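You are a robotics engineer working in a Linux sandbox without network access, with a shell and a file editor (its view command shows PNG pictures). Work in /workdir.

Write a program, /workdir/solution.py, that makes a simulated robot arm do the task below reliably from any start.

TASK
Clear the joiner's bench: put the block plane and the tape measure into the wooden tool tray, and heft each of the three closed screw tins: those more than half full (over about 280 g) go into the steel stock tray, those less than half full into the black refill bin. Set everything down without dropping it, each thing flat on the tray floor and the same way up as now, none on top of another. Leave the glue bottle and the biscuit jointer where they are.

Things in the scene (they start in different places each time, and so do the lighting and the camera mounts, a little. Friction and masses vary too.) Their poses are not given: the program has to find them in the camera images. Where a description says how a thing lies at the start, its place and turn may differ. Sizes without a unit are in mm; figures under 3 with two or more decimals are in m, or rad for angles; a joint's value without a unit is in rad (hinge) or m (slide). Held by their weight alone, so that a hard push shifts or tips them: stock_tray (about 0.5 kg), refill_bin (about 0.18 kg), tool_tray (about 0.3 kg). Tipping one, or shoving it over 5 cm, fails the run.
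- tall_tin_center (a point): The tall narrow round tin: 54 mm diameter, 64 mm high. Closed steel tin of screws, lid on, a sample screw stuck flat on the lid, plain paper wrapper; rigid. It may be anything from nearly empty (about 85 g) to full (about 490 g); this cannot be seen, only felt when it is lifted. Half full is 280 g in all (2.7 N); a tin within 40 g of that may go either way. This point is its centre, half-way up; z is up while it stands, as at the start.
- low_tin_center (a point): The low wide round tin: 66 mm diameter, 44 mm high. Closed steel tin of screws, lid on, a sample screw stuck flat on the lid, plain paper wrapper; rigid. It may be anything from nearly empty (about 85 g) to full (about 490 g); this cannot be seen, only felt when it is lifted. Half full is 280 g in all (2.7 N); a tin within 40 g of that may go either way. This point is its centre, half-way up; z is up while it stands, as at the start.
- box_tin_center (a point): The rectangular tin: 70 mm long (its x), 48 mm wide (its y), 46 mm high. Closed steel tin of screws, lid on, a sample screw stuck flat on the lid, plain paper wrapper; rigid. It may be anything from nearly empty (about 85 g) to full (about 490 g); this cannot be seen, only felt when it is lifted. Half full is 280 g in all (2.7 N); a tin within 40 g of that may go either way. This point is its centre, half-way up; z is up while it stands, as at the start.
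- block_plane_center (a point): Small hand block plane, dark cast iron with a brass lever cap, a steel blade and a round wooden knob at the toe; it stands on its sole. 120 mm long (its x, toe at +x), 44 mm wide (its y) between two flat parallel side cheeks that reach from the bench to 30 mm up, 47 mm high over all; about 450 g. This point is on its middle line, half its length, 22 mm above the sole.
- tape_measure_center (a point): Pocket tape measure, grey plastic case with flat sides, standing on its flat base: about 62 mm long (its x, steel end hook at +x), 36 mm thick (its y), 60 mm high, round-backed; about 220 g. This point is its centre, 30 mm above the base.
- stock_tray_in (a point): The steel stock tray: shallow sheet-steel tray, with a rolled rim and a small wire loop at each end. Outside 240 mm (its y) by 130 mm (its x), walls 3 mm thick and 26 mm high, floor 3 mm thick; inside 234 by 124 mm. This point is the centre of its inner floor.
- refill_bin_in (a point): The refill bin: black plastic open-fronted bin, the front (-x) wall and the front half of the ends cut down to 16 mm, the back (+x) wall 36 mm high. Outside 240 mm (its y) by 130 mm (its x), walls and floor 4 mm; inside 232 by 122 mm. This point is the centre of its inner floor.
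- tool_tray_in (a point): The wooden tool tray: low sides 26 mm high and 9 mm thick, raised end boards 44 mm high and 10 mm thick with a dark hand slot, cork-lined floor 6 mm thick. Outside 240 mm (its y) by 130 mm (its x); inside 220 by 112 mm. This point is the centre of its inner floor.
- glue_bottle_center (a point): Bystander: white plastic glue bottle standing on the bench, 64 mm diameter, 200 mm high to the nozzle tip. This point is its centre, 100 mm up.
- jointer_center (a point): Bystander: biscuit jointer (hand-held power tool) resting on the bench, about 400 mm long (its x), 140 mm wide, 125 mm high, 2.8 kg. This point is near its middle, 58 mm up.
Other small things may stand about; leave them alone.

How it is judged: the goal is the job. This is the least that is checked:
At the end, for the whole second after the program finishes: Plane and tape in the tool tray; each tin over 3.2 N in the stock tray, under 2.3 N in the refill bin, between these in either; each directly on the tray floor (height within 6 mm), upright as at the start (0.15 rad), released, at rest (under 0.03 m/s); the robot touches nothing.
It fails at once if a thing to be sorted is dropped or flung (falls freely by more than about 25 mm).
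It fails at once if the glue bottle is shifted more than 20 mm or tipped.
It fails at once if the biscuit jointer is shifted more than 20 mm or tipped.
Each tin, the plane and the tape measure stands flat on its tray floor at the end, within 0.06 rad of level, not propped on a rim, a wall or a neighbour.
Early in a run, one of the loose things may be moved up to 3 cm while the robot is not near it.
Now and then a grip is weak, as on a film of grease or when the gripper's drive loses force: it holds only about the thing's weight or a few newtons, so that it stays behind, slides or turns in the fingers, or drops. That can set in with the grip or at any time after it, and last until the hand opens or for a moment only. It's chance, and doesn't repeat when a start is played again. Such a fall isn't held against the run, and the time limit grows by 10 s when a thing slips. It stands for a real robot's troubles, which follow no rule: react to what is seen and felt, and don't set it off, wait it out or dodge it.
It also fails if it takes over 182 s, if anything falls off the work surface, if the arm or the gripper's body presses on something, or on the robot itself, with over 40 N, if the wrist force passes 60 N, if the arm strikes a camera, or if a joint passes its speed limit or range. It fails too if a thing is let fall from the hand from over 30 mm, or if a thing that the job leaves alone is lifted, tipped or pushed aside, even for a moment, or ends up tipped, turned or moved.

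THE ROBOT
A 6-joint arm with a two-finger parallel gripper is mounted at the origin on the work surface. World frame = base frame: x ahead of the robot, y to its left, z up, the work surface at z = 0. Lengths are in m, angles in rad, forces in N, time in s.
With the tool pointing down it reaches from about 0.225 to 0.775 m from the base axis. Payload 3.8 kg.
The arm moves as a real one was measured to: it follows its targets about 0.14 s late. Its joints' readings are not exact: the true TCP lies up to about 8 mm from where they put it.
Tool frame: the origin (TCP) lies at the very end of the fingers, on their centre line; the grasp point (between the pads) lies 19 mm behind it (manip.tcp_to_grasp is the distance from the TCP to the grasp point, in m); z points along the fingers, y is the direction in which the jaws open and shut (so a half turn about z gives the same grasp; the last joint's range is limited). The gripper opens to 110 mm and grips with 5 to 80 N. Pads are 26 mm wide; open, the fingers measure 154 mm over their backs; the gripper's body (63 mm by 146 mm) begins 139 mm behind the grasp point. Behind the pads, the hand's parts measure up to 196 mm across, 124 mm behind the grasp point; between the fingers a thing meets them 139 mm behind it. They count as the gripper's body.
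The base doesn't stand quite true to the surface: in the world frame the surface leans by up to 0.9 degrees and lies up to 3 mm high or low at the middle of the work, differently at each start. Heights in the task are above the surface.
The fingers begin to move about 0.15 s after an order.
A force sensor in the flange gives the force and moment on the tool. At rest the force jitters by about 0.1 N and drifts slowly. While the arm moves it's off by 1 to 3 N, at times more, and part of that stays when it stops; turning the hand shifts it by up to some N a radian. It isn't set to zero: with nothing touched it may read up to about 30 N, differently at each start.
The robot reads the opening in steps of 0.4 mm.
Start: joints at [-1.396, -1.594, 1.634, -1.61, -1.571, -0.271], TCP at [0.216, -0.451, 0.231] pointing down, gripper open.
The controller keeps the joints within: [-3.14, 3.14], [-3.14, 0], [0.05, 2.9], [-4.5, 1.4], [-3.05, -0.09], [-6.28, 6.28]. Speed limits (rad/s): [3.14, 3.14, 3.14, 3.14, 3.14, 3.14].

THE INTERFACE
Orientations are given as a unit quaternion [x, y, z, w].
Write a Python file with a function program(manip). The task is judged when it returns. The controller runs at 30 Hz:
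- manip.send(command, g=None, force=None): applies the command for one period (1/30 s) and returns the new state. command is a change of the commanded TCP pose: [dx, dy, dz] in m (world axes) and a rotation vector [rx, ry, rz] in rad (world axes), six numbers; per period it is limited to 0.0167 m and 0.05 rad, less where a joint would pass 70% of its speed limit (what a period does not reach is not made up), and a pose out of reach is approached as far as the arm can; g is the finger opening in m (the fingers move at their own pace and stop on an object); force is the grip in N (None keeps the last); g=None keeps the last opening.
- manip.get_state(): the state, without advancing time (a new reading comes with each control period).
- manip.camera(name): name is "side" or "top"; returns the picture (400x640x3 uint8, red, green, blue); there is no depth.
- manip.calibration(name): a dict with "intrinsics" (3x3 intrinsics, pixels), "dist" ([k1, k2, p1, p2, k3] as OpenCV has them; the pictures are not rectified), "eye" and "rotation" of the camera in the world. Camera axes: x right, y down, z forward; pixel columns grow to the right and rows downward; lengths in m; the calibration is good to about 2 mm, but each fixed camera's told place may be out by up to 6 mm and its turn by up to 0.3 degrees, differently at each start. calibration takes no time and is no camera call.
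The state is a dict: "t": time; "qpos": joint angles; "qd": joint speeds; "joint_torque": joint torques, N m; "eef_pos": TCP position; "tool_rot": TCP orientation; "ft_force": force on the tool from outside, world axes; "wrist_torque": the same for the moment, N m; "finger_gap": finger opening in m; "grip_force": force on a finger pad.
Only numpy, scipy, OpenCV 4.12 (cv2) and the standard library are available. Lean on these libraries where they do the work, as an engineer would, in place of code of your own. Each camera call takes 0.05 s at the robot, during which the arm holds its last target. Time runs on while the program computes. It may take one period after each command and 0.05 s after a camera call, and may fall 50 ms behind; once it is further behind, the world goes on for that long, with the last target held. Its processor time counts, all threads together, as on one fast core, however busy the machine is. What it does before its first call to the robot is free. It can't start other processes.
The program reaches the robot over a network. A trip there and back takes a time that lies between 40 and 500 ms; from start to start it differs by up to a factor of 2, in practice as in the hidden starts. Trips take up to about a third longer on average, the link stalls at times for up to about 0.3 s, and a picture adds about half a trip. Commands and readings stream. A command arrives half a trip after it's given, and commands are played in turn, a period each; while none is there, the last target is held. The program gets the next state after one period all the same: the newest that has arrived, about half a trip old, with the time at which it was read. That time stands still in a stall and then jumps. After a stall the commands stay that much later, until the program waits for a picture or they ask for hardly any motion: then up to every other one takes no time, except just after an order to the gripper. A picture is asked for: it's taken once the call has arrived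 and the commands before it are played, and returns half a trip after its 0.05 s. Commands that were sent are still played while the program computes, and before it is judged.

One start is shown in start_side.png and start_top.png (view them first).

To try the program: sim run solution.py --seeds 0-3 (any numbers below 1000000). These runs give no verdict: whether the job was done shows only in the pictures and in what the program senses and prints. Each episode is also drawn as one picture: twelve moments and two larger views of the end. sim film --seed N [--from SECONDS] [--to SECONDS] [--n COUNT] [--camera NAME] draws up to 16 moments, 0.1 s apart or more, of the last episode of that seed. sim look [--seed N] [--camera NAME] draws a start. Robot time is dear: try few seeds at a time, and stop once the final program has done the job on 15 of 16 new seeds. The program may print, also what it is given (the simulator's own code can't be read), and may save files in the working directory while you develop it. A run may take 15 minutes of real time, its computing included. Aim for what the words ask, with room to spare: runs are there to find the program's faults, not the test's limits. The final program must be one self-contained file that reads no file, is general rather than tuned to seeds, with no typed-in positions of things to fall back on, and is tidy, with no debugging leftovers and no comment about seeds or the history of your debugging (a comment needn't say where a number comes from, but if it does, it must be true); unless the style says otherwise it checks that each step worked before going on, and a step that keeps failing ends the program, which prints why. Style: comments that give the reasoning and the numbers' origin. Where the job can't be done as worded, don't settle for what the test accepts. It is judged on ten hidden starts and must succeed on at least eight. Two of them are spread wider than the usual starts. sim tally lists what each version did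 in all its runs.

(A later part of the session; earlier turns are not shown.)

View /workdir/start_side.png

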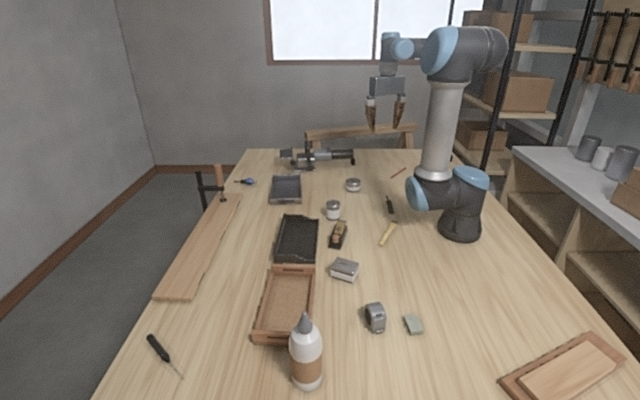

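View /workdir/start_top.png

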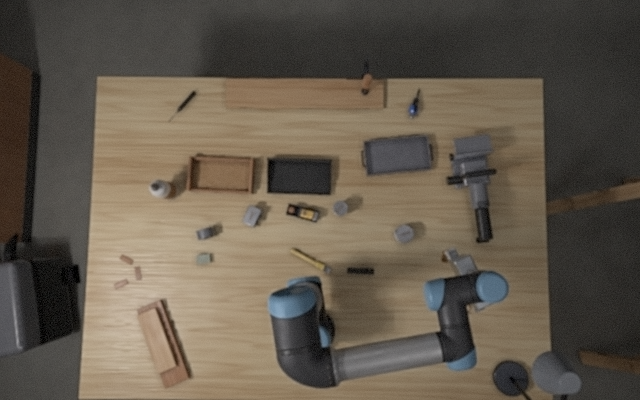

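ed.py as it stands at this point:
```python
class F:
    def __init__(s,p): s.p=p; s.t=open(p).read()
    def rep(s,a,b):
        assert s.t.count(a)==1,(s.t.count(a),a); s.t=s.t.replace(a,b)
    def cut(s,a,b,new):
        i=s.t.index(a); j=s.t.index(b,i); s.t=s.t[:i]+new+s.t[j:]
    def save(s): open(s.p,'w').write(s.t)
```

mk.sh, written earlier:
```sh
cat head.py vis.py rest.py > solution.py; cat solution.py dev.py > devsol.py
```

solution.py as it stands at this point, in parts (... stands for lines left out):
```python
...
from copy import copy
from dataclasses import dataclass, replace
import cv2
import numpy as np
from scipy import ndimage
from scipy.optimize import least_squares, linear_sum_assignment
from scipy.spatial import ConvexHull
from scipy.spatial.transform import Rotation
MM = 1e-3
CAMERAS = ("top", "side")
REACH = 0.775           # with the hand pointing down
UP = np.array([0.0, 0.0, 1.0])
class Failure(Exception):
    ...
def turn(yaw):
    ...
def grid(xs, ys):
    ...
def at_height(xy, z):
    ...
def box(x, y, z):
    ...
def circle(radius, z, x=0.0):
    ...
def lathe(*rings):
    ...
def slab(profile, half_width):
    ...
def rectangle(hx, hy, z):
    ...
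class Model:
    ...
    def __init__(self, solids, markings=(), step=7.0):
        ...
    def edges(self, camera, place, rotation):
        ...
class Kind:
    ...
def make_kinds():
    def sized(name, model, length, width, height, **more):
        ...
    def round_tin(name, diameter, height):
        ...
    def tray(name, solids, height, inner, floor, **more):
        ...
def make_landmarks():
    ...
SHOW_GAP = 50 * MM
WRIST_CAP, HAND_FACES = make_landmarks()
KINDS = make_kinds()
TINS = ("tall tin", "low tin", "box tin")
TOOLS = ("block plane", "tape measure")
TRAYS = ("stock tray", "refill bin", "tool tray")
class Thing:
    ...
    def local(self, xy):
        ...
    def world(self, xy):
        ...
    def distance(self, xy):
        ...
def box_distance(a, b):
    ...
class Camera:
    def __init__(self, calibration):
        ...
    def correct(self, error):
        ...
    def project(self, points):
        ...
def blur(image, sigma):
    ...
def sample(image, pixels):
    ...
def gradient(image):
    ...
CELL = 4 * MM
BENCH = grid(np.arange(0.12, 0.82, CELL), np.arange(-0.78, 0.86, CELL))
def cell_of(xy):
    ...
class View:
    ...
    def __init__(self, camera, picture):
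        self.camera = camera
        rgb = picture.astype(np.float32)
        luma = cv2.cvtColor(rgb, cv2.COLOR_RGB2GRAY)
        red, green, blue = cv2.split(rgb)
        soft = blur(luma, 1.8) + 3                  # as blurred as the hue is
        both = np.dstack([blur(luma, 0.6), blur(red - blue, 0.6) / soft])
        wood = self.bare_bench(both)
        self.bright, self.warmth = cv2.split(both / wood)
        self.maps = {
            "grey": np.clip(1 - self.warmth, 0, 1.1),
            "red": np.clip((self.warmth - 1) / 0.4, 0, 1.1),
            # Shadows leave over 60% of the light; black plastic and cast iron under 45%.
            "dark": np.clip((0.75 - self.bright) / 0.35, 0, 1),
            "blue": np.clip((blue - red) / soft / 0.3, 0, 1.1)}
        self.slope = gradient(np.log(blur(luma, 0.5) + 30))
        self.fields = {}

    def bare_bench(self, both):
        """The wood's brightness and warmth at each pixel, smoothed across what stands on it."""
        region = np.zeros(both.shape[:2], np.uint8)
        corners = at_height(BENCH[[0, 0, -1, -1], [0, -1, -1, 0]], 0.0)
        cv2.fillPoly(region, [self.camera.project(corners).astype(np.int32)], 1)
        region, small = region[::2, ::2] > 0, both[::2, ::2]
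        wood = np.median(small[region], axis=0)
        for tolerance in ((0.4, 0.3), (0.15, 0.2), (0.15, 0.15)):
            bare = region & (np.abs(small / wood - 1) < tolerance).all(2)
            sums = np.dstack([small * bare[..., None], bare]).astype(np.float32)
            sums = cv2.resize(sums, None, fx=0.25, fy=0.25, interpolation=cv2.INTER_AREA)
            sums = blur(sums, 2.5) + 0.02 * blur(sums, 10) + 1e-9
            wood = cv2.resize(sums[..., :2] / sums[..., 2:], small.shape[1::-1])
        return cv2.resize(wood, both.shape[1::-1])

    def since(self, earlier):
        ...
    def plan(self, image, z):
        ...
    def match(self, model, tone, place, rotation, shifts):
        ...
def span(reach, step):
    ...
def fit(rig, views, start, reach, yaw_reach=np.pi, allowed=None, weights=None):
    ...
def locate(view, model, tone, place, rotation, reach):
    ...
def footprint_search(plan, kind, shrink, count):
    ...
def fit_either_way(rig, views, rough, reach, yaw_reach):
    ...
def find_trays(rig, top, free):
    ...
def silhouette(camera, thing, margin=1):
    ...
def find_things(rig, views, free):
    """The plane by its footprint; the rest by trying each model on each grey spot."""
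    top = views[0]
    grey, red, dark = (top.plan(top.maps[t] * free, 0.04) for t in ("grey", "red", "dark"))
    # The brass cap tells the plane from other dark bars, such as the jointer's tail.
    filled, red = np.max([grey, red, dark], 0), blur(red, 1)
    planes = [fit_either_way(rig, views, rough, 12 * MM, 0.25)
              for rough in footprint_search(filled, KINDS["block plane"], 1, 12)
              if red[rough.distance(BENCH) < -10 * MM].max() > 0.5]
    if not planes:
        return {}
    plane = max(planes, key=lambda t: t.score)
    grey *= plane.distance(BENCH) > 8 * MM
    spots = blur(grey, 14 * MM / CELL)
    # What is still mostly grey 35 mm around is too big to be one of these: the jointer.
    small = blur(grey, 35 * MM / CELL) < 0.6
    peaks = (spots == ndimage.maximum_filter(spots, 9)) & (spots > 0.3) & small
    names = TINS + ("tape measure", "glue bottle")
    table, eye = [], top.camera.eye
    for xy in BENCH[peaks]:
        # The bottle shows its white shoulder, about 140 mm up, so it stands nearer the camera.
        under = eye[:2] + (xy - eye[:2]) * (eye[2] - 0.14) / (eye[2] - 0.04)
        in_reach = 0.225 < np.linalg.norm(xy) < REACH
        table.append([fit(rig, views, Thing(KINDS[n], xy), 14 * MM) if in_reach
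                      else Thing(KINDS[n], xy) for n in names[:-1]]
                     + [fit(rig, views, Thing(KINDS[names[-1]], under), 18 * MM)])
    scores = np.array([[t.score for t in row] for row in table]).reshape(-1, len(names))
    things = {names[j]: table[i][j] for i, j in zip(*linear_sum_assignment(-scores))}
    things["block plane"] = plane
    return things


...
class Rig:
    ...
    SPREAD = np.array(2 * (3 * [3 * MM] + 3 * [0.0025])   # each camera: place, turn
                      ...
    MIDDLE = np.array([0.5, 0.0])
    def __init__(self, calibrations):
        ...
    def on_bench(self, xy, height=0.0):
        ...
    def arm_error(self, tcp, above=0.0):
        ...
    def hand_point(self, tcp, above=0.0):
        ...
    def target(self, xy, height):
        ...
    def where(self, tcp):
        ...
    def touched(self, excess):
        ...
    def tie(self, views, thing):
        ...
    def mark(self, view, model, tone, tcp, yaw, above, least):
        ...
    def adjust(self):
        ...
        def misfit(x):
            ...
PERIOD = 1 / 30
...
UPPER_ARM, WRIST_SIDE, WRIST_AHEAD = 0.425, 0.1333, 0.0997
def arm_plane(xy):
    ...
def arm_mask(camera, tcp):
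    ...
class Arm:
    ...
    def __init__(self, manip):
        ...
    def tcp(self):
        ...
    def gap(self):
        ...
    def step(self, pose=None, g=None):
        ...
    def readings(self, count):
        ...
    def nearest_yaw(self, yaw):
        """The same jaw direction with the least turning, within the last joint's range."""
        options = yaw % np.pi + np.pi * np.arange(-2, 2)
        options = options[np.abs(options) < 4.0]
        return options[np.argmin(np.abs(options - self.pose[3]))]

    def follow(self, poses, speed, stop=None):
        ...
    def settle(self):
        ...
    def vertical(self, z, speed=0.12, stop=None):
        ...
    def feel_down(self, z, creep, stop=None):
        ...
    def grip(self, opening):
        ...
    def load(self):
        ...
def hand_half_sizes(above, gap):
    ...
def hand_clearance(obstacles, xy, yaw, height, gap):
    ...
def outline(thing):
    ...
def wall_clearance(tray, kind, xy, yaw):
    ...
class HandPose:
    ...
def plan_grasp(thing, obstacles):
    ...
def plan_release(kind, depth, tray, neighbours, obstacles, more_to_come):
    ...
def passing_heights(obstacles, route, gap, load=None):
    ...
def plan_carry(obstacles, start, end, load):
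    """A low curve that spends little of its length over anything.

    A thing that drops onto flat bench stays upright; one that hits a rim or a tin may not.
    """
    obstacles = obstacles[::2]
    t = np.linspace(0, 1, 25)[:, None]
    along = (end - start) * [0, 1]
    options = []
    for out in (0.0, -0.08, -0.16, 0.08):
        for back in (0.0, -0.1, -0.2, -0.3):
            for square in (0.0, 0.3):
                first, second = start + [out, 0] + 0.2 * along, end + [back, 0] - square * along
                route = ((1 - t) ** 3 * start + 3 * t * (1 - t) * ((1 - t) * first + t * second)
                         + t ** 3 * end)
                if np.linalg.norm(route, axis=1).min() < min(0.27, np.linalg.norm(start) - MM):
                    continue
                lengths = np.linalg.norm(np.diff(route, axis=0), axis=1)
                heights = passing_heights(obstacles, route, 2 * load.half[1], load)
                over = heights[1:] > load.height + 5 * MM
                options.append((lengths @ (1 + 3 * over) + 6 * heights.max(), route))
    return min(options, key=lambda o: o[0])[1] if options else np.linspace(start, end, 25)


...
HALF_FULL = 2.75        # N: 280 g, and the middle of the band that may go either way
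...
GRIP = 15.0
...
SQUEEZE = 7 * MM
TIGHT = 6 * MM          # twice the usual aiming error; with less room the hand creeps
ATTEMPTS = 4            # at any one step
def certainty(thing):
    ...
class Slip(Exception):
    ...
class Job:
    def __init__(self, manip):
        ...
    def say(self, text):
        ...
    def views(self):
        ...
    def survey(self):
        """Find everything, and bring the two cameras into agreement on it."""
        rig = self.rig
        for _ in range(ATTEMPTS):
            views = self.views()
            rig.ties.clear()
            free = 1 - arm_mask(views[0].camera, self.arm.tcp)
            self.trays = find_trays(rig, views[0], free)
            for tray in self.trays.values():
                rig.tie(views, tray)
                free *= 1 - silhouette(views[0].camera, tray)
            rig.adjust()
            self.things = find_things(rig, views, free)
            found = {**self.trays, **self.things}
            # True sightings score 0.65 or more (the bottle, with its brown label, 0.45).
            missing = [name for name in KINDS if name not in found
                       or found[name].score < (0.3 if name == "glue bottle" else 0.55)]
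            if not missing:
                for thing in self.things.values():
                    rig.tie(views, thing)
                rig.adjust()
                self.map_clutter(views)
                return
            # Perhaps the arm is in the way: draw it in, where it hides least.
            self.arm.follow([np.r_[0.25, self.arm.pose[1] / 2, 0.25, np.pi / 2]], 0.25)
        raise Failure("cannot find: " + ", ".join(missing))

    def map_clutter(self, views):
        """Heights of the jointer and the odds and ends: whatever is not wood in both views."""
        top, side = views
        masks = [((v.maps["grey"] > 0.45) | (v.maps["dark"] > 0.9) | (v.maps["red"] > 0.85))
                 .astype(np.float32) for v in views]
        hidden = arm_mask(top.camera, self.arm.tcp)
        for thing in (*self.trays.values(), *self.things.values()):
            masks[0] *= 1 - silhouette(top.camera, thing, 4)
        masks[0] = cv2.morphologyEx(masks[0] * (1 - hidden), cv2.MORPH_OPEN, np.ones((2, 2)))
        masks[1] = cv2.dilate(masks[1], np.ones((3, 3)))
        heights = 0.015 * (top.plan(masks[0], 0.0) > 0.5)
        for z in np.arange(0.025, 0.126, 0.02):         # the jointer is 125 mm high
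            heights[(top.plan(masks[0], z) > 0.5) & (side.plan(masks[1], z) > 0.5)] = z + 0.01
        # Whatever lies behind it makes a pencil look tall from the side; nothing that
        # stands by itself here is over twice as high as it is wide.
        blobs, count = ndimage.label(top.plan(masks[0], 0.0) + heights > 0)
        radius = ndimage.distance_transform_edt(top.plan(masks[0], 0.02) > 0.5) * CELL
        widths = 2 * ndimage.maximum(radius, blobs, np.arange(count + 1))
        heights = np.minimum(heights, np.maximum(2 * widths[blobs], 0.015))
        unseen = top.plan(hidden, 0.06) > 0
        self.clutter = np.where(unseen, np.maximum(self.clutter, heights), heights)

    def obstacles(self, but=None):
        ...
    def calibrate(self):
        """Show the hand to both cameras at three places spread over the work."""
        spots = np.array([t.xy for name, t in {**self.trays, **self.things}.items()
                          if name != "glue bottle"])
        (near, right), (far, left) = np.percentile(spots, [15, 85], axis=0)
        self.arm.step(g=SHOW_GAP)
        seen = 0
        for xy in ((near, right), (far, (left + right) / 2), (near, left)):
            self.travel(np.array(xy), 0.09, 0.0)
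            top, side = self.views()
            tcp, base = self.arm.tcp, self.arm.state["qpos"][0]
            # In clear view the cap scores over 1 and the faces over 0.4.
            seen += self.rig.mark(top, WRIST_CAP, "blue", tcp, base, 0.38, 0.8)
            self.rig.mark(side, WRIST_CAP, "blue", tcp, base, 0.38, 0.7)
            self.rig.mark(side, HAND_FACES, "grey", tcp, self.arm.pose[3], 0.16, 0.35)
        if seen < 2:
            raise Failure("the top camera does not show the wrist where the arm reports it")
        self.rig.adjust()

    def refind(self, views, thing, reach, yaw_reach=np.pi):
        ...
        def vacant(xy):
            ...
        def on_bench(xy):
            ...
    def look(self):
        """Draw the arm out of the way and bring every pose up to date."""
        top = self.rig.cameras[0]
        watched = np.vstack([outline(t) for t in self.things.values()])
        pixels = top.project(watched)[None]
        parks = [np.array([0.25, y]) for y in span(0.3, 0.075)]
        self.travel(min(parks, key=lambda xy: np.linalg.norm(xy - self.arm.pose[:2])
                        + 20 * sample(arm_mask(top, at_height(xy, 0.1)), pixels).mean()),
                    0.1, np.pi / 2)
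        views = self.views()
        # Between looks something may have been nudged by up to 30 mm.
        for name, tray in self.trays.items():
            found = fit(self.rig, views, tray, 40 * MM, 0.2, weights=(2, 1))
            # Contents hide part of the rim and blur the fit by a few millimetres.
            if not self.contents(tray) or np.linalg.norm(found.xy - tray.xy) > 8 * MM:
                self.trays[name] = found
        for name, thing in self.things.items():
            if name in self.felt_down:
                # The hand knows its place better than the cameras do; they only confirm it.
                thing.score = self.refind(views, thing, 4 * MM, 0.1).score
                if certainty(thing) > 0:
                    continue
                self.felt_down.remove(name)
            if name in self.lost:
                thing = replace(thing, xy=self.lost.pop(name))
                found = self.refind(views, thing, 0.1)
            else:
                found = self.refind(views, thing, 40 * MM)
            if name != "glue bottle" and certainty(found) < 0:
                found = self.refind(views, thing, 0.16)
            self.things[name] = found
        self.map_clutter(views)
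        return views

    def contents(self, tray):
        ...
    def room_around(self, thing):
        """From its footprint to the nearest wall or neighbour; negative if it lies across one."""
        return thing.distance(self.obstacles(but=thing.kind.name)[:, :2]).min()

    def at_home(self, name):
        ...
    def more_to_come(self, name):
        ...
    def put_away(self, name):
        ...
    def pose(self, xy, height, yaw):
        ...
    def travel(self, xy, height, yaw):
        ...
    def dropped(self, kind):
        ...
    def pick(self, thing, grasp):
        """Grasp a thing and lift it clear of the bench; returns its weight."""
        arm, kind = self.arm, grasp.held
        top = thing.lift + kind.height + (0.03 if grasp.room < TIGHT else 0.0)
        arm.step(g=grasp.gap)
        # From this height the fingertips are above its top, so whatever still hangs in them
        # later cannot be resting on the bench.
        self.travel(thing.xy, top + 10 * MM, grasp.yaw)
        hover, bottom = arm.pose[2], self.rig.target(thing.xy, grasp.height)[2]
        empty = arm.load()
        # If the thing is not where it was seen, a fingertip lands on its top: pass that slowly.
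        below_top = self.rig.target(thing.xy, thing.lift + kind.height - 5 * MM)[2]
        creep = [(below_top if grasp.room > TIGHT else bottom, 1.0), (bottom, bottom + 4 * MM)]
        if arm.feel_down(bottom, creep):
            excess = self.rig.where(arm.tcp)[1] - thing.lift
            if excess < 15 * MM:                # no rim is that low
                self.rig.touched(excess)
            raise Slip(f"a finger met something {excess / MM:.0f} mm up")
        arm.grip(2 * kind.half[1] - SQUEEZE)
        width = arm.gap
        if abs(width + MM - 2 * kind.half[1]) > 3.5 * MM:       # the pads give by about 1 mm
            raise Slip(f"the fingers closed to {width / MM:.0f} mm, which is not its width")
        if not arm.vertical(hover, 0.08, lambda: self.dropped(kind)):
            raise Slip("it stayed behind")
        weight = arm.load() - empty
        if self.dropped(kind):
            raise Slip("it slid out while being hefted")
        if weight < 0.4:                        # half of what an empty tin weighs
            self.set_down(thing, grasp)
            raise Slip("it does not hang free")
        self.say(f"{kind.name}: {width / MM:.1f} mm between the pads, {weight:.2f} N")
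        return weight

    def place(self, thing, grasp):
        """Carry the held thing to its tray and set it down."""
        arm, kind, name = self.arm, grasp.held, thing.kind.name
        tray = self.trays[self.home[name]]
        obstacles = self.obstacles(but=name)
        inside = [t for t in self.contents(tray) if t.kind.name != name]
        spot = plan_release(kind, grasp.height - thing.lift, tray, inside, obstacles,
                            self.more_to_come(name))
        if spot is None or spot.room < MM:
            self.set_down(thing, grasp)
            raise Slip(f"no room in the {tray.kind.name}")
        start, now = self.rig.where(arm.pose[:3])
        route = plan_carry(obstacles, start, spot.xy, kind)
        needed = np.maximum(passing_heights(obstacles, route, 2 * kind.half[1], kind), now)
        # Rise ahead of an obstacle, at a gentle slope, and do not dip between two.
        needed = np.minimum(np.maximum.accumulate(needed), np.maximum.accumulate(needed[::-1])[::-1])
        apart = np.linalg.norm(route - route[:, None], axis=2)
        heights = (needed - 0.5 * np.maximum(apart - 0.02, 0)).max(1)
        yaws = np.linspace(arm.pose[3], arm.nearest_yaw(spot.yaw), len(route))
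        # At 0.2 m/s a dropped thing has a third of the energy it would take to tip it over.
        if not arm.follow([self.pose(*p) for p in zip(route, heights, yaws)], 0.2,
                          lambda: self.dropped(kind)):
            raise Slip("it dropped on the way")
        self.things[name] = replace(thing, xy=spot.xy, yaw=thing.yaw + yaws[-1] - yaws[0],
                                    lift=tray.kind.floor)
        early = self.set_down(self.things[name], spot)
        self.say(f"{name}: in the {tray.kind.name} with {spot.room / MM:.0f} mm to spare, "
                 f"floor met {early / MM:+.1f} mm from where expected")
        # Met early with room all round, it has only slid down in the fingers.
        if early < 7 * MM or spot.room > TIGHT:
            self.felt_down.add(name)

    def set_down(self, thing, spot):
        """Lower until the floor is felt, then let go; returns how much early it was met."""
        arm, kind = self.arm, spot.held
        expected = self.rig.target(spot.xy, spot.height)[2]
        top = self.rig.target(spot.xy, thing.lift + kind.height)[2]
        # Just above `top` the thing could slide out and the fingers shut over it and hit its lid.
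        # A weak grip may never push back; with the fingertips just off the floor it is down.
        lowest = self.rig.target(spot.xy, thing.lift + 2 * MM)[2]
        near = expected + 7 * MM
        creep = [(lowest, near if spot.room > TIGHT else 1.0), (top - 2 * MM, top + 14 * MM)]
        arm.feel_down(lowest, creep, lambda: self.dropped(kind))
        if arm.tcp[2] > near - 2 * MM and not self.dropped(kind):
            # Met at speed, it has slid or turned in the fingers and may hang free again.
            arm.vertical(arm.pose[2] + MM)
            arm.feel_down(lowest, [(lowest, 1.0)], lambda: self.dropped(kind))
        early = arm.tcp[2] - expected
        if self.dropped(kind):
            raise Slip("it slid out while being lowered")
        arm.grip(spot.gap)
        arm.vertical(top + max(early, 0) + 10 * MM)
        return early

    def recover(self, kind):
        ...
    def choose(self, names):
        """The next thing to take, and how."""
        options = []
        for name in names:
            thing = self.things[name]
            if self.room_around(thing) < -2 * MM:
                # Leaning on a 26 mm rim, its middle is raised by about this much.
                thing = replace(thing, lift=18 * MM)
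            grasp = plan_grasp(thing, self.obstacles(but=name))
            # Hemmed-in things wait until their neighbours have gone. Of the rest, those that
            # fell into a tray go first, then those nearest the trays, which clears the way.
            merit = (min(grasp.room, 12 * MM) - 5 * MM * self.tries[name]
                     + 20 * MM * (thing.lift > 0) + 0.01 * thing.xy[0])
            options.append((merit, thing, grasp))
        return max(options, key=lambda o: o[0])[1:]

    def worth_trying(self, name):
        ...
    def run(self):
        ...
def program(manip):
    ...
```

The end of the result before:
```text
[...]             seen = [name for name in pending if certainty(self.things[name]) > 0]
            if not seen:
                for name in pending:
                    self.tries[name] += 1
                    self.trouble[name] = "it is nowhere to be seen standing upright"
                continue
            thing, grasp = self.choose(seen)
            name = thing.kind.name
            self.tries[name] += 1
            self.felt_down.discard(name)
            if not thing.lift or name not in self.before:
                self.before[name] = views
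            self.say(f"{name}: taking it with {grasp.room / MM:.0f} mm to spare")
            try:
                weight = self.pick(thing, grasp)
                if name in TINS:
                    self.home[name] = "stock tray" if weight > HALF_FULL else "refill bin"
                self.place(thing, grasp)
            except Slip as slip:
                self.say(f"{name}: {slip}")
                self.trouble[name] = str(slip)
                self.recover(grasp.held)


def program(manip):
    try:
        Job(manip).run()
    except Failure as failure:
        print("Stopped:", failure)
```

```bash
cd /workdir; python3 - <<'E'
from ed import F
v=F('vis.py')
v.rep("# Shadows leave over 60% of the light; black plastic and cast iron under 45%.","# Shadows leave about 60% of the light or more, black things about 40%.")
v.rep("            bare = region","            # Keep the pixels near the present estimate, and average them afresh.\n            bare = region")
v.rep("    table, eye = [], top.camera.eye\n","    # Each model goes to one spot, for the best total: that settles look-alikes.\n    table, eye = [], top.camera.eye\n")
v.save()
r=F('rest.py')
r.rep("np.abs(options) < 4.0]","np.abs(options) < 3.3]      # keeps that joint under 5.9 rad")
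r.rep("if excess < 15 * MM:                # no rim is that low","if thing.lift == 0 and excess < 15 * MM:        # no rim is that low")
r.rep("        return thing.distance(self.obstacles(but=thing.kind.name)[:, :2]).min()",'''        return min(thing.distance(outline(other)[:, :2]).min()
                   for name, other in {**self.trays, **self.things}.items()
                   if name != thing.kind.name)''')
r.rep("if self.room_around(thing) < -2 * MM:","if name in self.before and self.room_around(thing) < -2 * MM:")
r.cut("            # Contents hide part","                self.trays[name] = found",'''            # Contents spoil the fit, so a tray in use is only moved on clear evidence.
            if (not self.contents(tray) or found.score
                    > fit(self.rig, views, tray, 7 * MM, 0.03, weights=(2, 1)).score + 0.1):
''')
r.cut("            # True sightings score","            if not missing",'''            missing = [name for name in TINS + TOOLS + TRAYS
                       if name not in found or certainty(found[name]) < 0]
''')
r.rep("has a third of the energy","has under half the energy")
r.rep('''nothing that
        # stands by itself here is over twice as high as it is wide.''','''none of the
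        # odds and ends is over twice as high as it is wide.''')
r.rep("the cap scores over 1 and the faces over 0.4.","the cap scores 1 or more and the faces about 0.5.")
r.rep("        needed = np.minimum(np.maximum.accumulate(needed), np.maximum.accumulate(needed[::-1])[::-1])","        needed = np.minimum(np.maximum.accumulate(needed),\n                            np.maximum.accumulate(needed[::-1])[::-1])")
r.cut("        # Just above `top`","        arm.feel_down(lowest, creep",'''        # A weak grip may never push back; with the fingertips just off the floor it is down.
        lowest = self.rig.target(spot.xy, thing.lift + 2 * MM)[2]
        near = expected + 7 * MM
        # Creep near the floor, and just above `top`: should the thing slide out there, the
        # fingertips would land on it before the news arrives.
        creep = [(lowest, near if spot.room > TIGHT else 1.0), (top - 2 * MM, top + 14 * MM)]
''')
r.rep("                options.append((lengths @","                # A length over something counts fourfold, a millimetre of height sixfold.\n                options.append((lengths @")
r.save()
E
sh mk.sh; wc -l solution.py; grep -oE "def \w+" solution.py | sort | uniq -d
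(cat devsol.py inj.py; echo "FAULT.update({'block plane':'rim','low tin':'rim'})") > i1.py; (cat devsol.py inj.py; echo "FAULT.update({'tape measure':'in','box tin':'wrong'})") > i2.py; sim run i1.py --seeds 21; sim run i2.py --seeds 20
```

```text
1259 solution.py
def __init__
def on_bench
seed 21: ran (192.34 s, 8.97 s of it while the program computed)
  peaks (forces smoothed over 0.04 s; joint_speed as a share of its limit): {'wrist_N': 12.93, 'joint_speed': 0.46}
  printed:
             look: tape 0.77 d=[ 0 -7] | box 0.70 d=[ 1 -7] | tall 0.68 d=[ 0 -6] | glue 0.56 d=[ 0 -6] | low 0.87 d=[ 0 -8] | block 1.35 d=[ 0 -7] [11, 16, 11]
      10.3 s  low tin: taking it with 16 mm to spare
      18.7 s  low tin: 64.1 mm between the pads, 3.17 N
      27.9 s  low tin: INJECTED rim
             look: tape 0.77 | box 0.70 | tall 0.68 | glue 0.56 | low 0.86 d=[  79 -652] | block 1.36 [0, 1, 0]
      30.7 s  low tin: taking it with 16 mm to spare
      37.6 s  low tin: the fingers closed to 69 mm, which is not its width
             look: tape 0.77 | box 0.70 | tall 0.68 | glue 0.56 | low 0.85 | block 1.36 [0, 0, 0]
      41.6 s  low tin: taking it with 16 mm to spare
      49.1 s  low tin: it stayed behind
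             look: tape 0.77 | box 0.70 | tall 0.68 | glue 0.57 | low 0.86 | block 1.35 [0, 0, 0]
      53.1 s  low tin: taking it with 16 mm to spare
      60.8 s  low tin: it stayed behind
             look: tape 0.77 | box 0.70 | tall 0.68 | glue 0.56 | low 0.83 | block 1.36 [0, 0, 0]
      64.9 s  block plane: taking it with 16 mm to spare
      74.2 s  block plane: 42.7 mm between the pads, 4.98 N
      82.8 s  block plane: INJECTED rim
             look: tape 0.77 | box 0.70 | tall 0.69 | glue 0.56 | low 0.87 | block 0.79 d=[116 439] [0, 0, 0]
      85.6 s  block plane: taking it with 16 mm to spare
      96.0 s  block plane: 45.3 mm between the pads, 5.01 N
     102.2 s  block plane: in the tool tray with 11 mm to spare, floor met +0.8 mm from where expected
             look: tape 0.77 | box 0.69 | tall 0.69 | glue 0.57 | low 0.86 | block 1.27 [0, 0, 0]
     104.8 s  tall tin: taking it with 16 mm to spare
     113.2 s  tall tin: it stayed behind
             look: tape 0.76 | box 0.69 | tall 0.71 | glue 0.56 | low 0.85 | block 1.27 [0, 0, 0]
     117.4 s  box tin: taking it with 16 mm to spare
     126.2 s  box tin: 47.4 mm between the pads, 2.43 N
     133.8 s  box tin: in the refill bin with 11 mm to spare, floor met -1.1 mm from where expected
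             look: tape 0.77 | box 1.89 | tall 0.71 | glue 0.56 | low 0.86 | block 1.27 [0, 0, 0]
     136.2 s  tape measure: taking it with 16 mm to spare
     144.8 s  tape measure: it stayed behind
             look: tape 0.78 | box 1.88 | tall 0.71 | glue 0.56 | low 0.84 | block 1.28 [0, 0, 0]
     148.0 s  tall tin: taking it with 16 mm to spare
     157.8 s  tall tin: 52.1 mm between the pads, 3.66 N
     165.5 s  tall tin: in the stock tray with 12 mm to spare, floor met -0.6 mm from where expected
             look: tape 0.78 | box 1.89 | tall 0.86 | glue 0.56 | low 0.75 | block 1.26 [0, 0, 0]
     168.1 s  tape measure: taking it with 16 mm to spare
     178.8 s  tape measure: 35.5 mm between the pads, 1.96 N
     187.7 s  tape measure: in the tool tray with 13 mm to spare, floor met -1.5 mm from where expected
             look: tape 1.10 | box 1.90 | tall 0.86 | glue 0.56 | low 0.77 | block 1.14 [0, 0, 0]
    Stopped: not properly put away: low tin (it stayed behind)
    key 379839
seed 21 drawn, picture: /workdir/pics/film_93_21.png
1 run
seed 20: ran (171.82 s, 6.17 s of it while the program computed)
  peaks (forces smoothed over 0.04 s; joint_speed as a share of its limit): {'wrist_N': 35.91, 'joint_speed': 0.52}
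  printed:
             look: low 0.87 d=[-3  2] | tall 0.79 d=[-4  3] | box 0.85 d=[-3  3] | tape 0.99 | glue 0.62 d=[-4  3] | block 1.33 d=[-23  -6] [5, 4, 4]
      10.2 s  tape measure: taking it with 16 mm to spare
      20.1 s  tape measure: 35.5 mm between the pads, 1.81 N
      30.8 s  tape measure: INJECTED in
             look: low 0.87 | tall 0.80 | box 0.86 | tape 1.14 d=[ 170 -460] | glue 0.61 | block 1.31 [0, 0, 0]
      34.0 s  tape measure: taking it with 16 mm to spare
      44.3 s  tape measure: 35.1 mm between the pads, 1.82 N
      50.6 s  tape measure: in the tool tray with 13 mm to spare, floor met -0.4 mm from where expected
             look: low 0.87 | tall 0.80 | box 0.86 | tape 1.13 | glue 0.62 | block 1.32 [0, 0, 0]
      53.0 s  box tin: taking it with 16 mm to spare
      61.8 s  box tin: 47.1 mm between the pads, 3.34 N
      72.0 s  box tin: INJECTED wrong
             look: low 0.86 | tall 0.81 | box 1.61 d=[ 129 -481] | tape 1.12 | glue 0.61 | block 1.30 [0, 0, 0]
      75.0 s  box tin: taking it with 16 mm to spare
      85.1 s  box tin: 47.4 mm between the pads, 3.36 N
      94.0 s  box tin: in the stock tray with 12 mm to spare, floor met -3.3 mm from where expected
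             look: low 0.86 | tall 0.80 | box 0.49 | tape 1.13 | glue 0.61 | block 1.32 [0, 0, 0]
      96.4 s  tall tin: taking it with 16 mm to spare
     105.4 s  tall tin: it stayed behind
             look: low 0.86 | tall 0.81 | box 0.49 | tape 1.12 | glue 0.61 | block 1.31 [0, 0, 0]
     109.4 s  block plane: taking it with 16 mm to spare
     118.2 s  block plane: 42.7 mm between the pads, 4.75 N
     125.8 s  block plane: in the tool tray with 14 mm to spare, floor met +2.6 mm from where expected
             look: low 0.88 | tall 0.80 | box 0.49 | tape 1.05 | glue 0.61 | block 1.15 [0, 0, 0]
     128.4 s  low tin: taking it with 16 mm to spare
     137.8 s  low tin: 64.1 mm between the pads, 2.51 N
     147.2 s  low tin: in the refill bin with 11 mm to spare, floor met +9.7 mm from where expected
             look: low 1.64 | tall 0.81 | box 0.49 | tape 1.05 | glue 0.61 | block 1.14 [0, 0, 0]
     149.6 s  tall tin: taking it with 16 mm to spare
     160.4 s  tall tin: 52.1 mm between the pads, 1.25 N
     167.6 s  tall tin: in the refill bin with 29 mm to spare, floor met +3.6 mm from where expected
             look: low 1.56 | tall 1.62 | box 0.48 | tape 1.04 | glue 0.61 | block 1.15 [0, 0, 0]
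     169.7 s  the bench is clear
    key 340023
seed 20 drawn, picture: /workdir/pics/film_94_20.png
1 run
```

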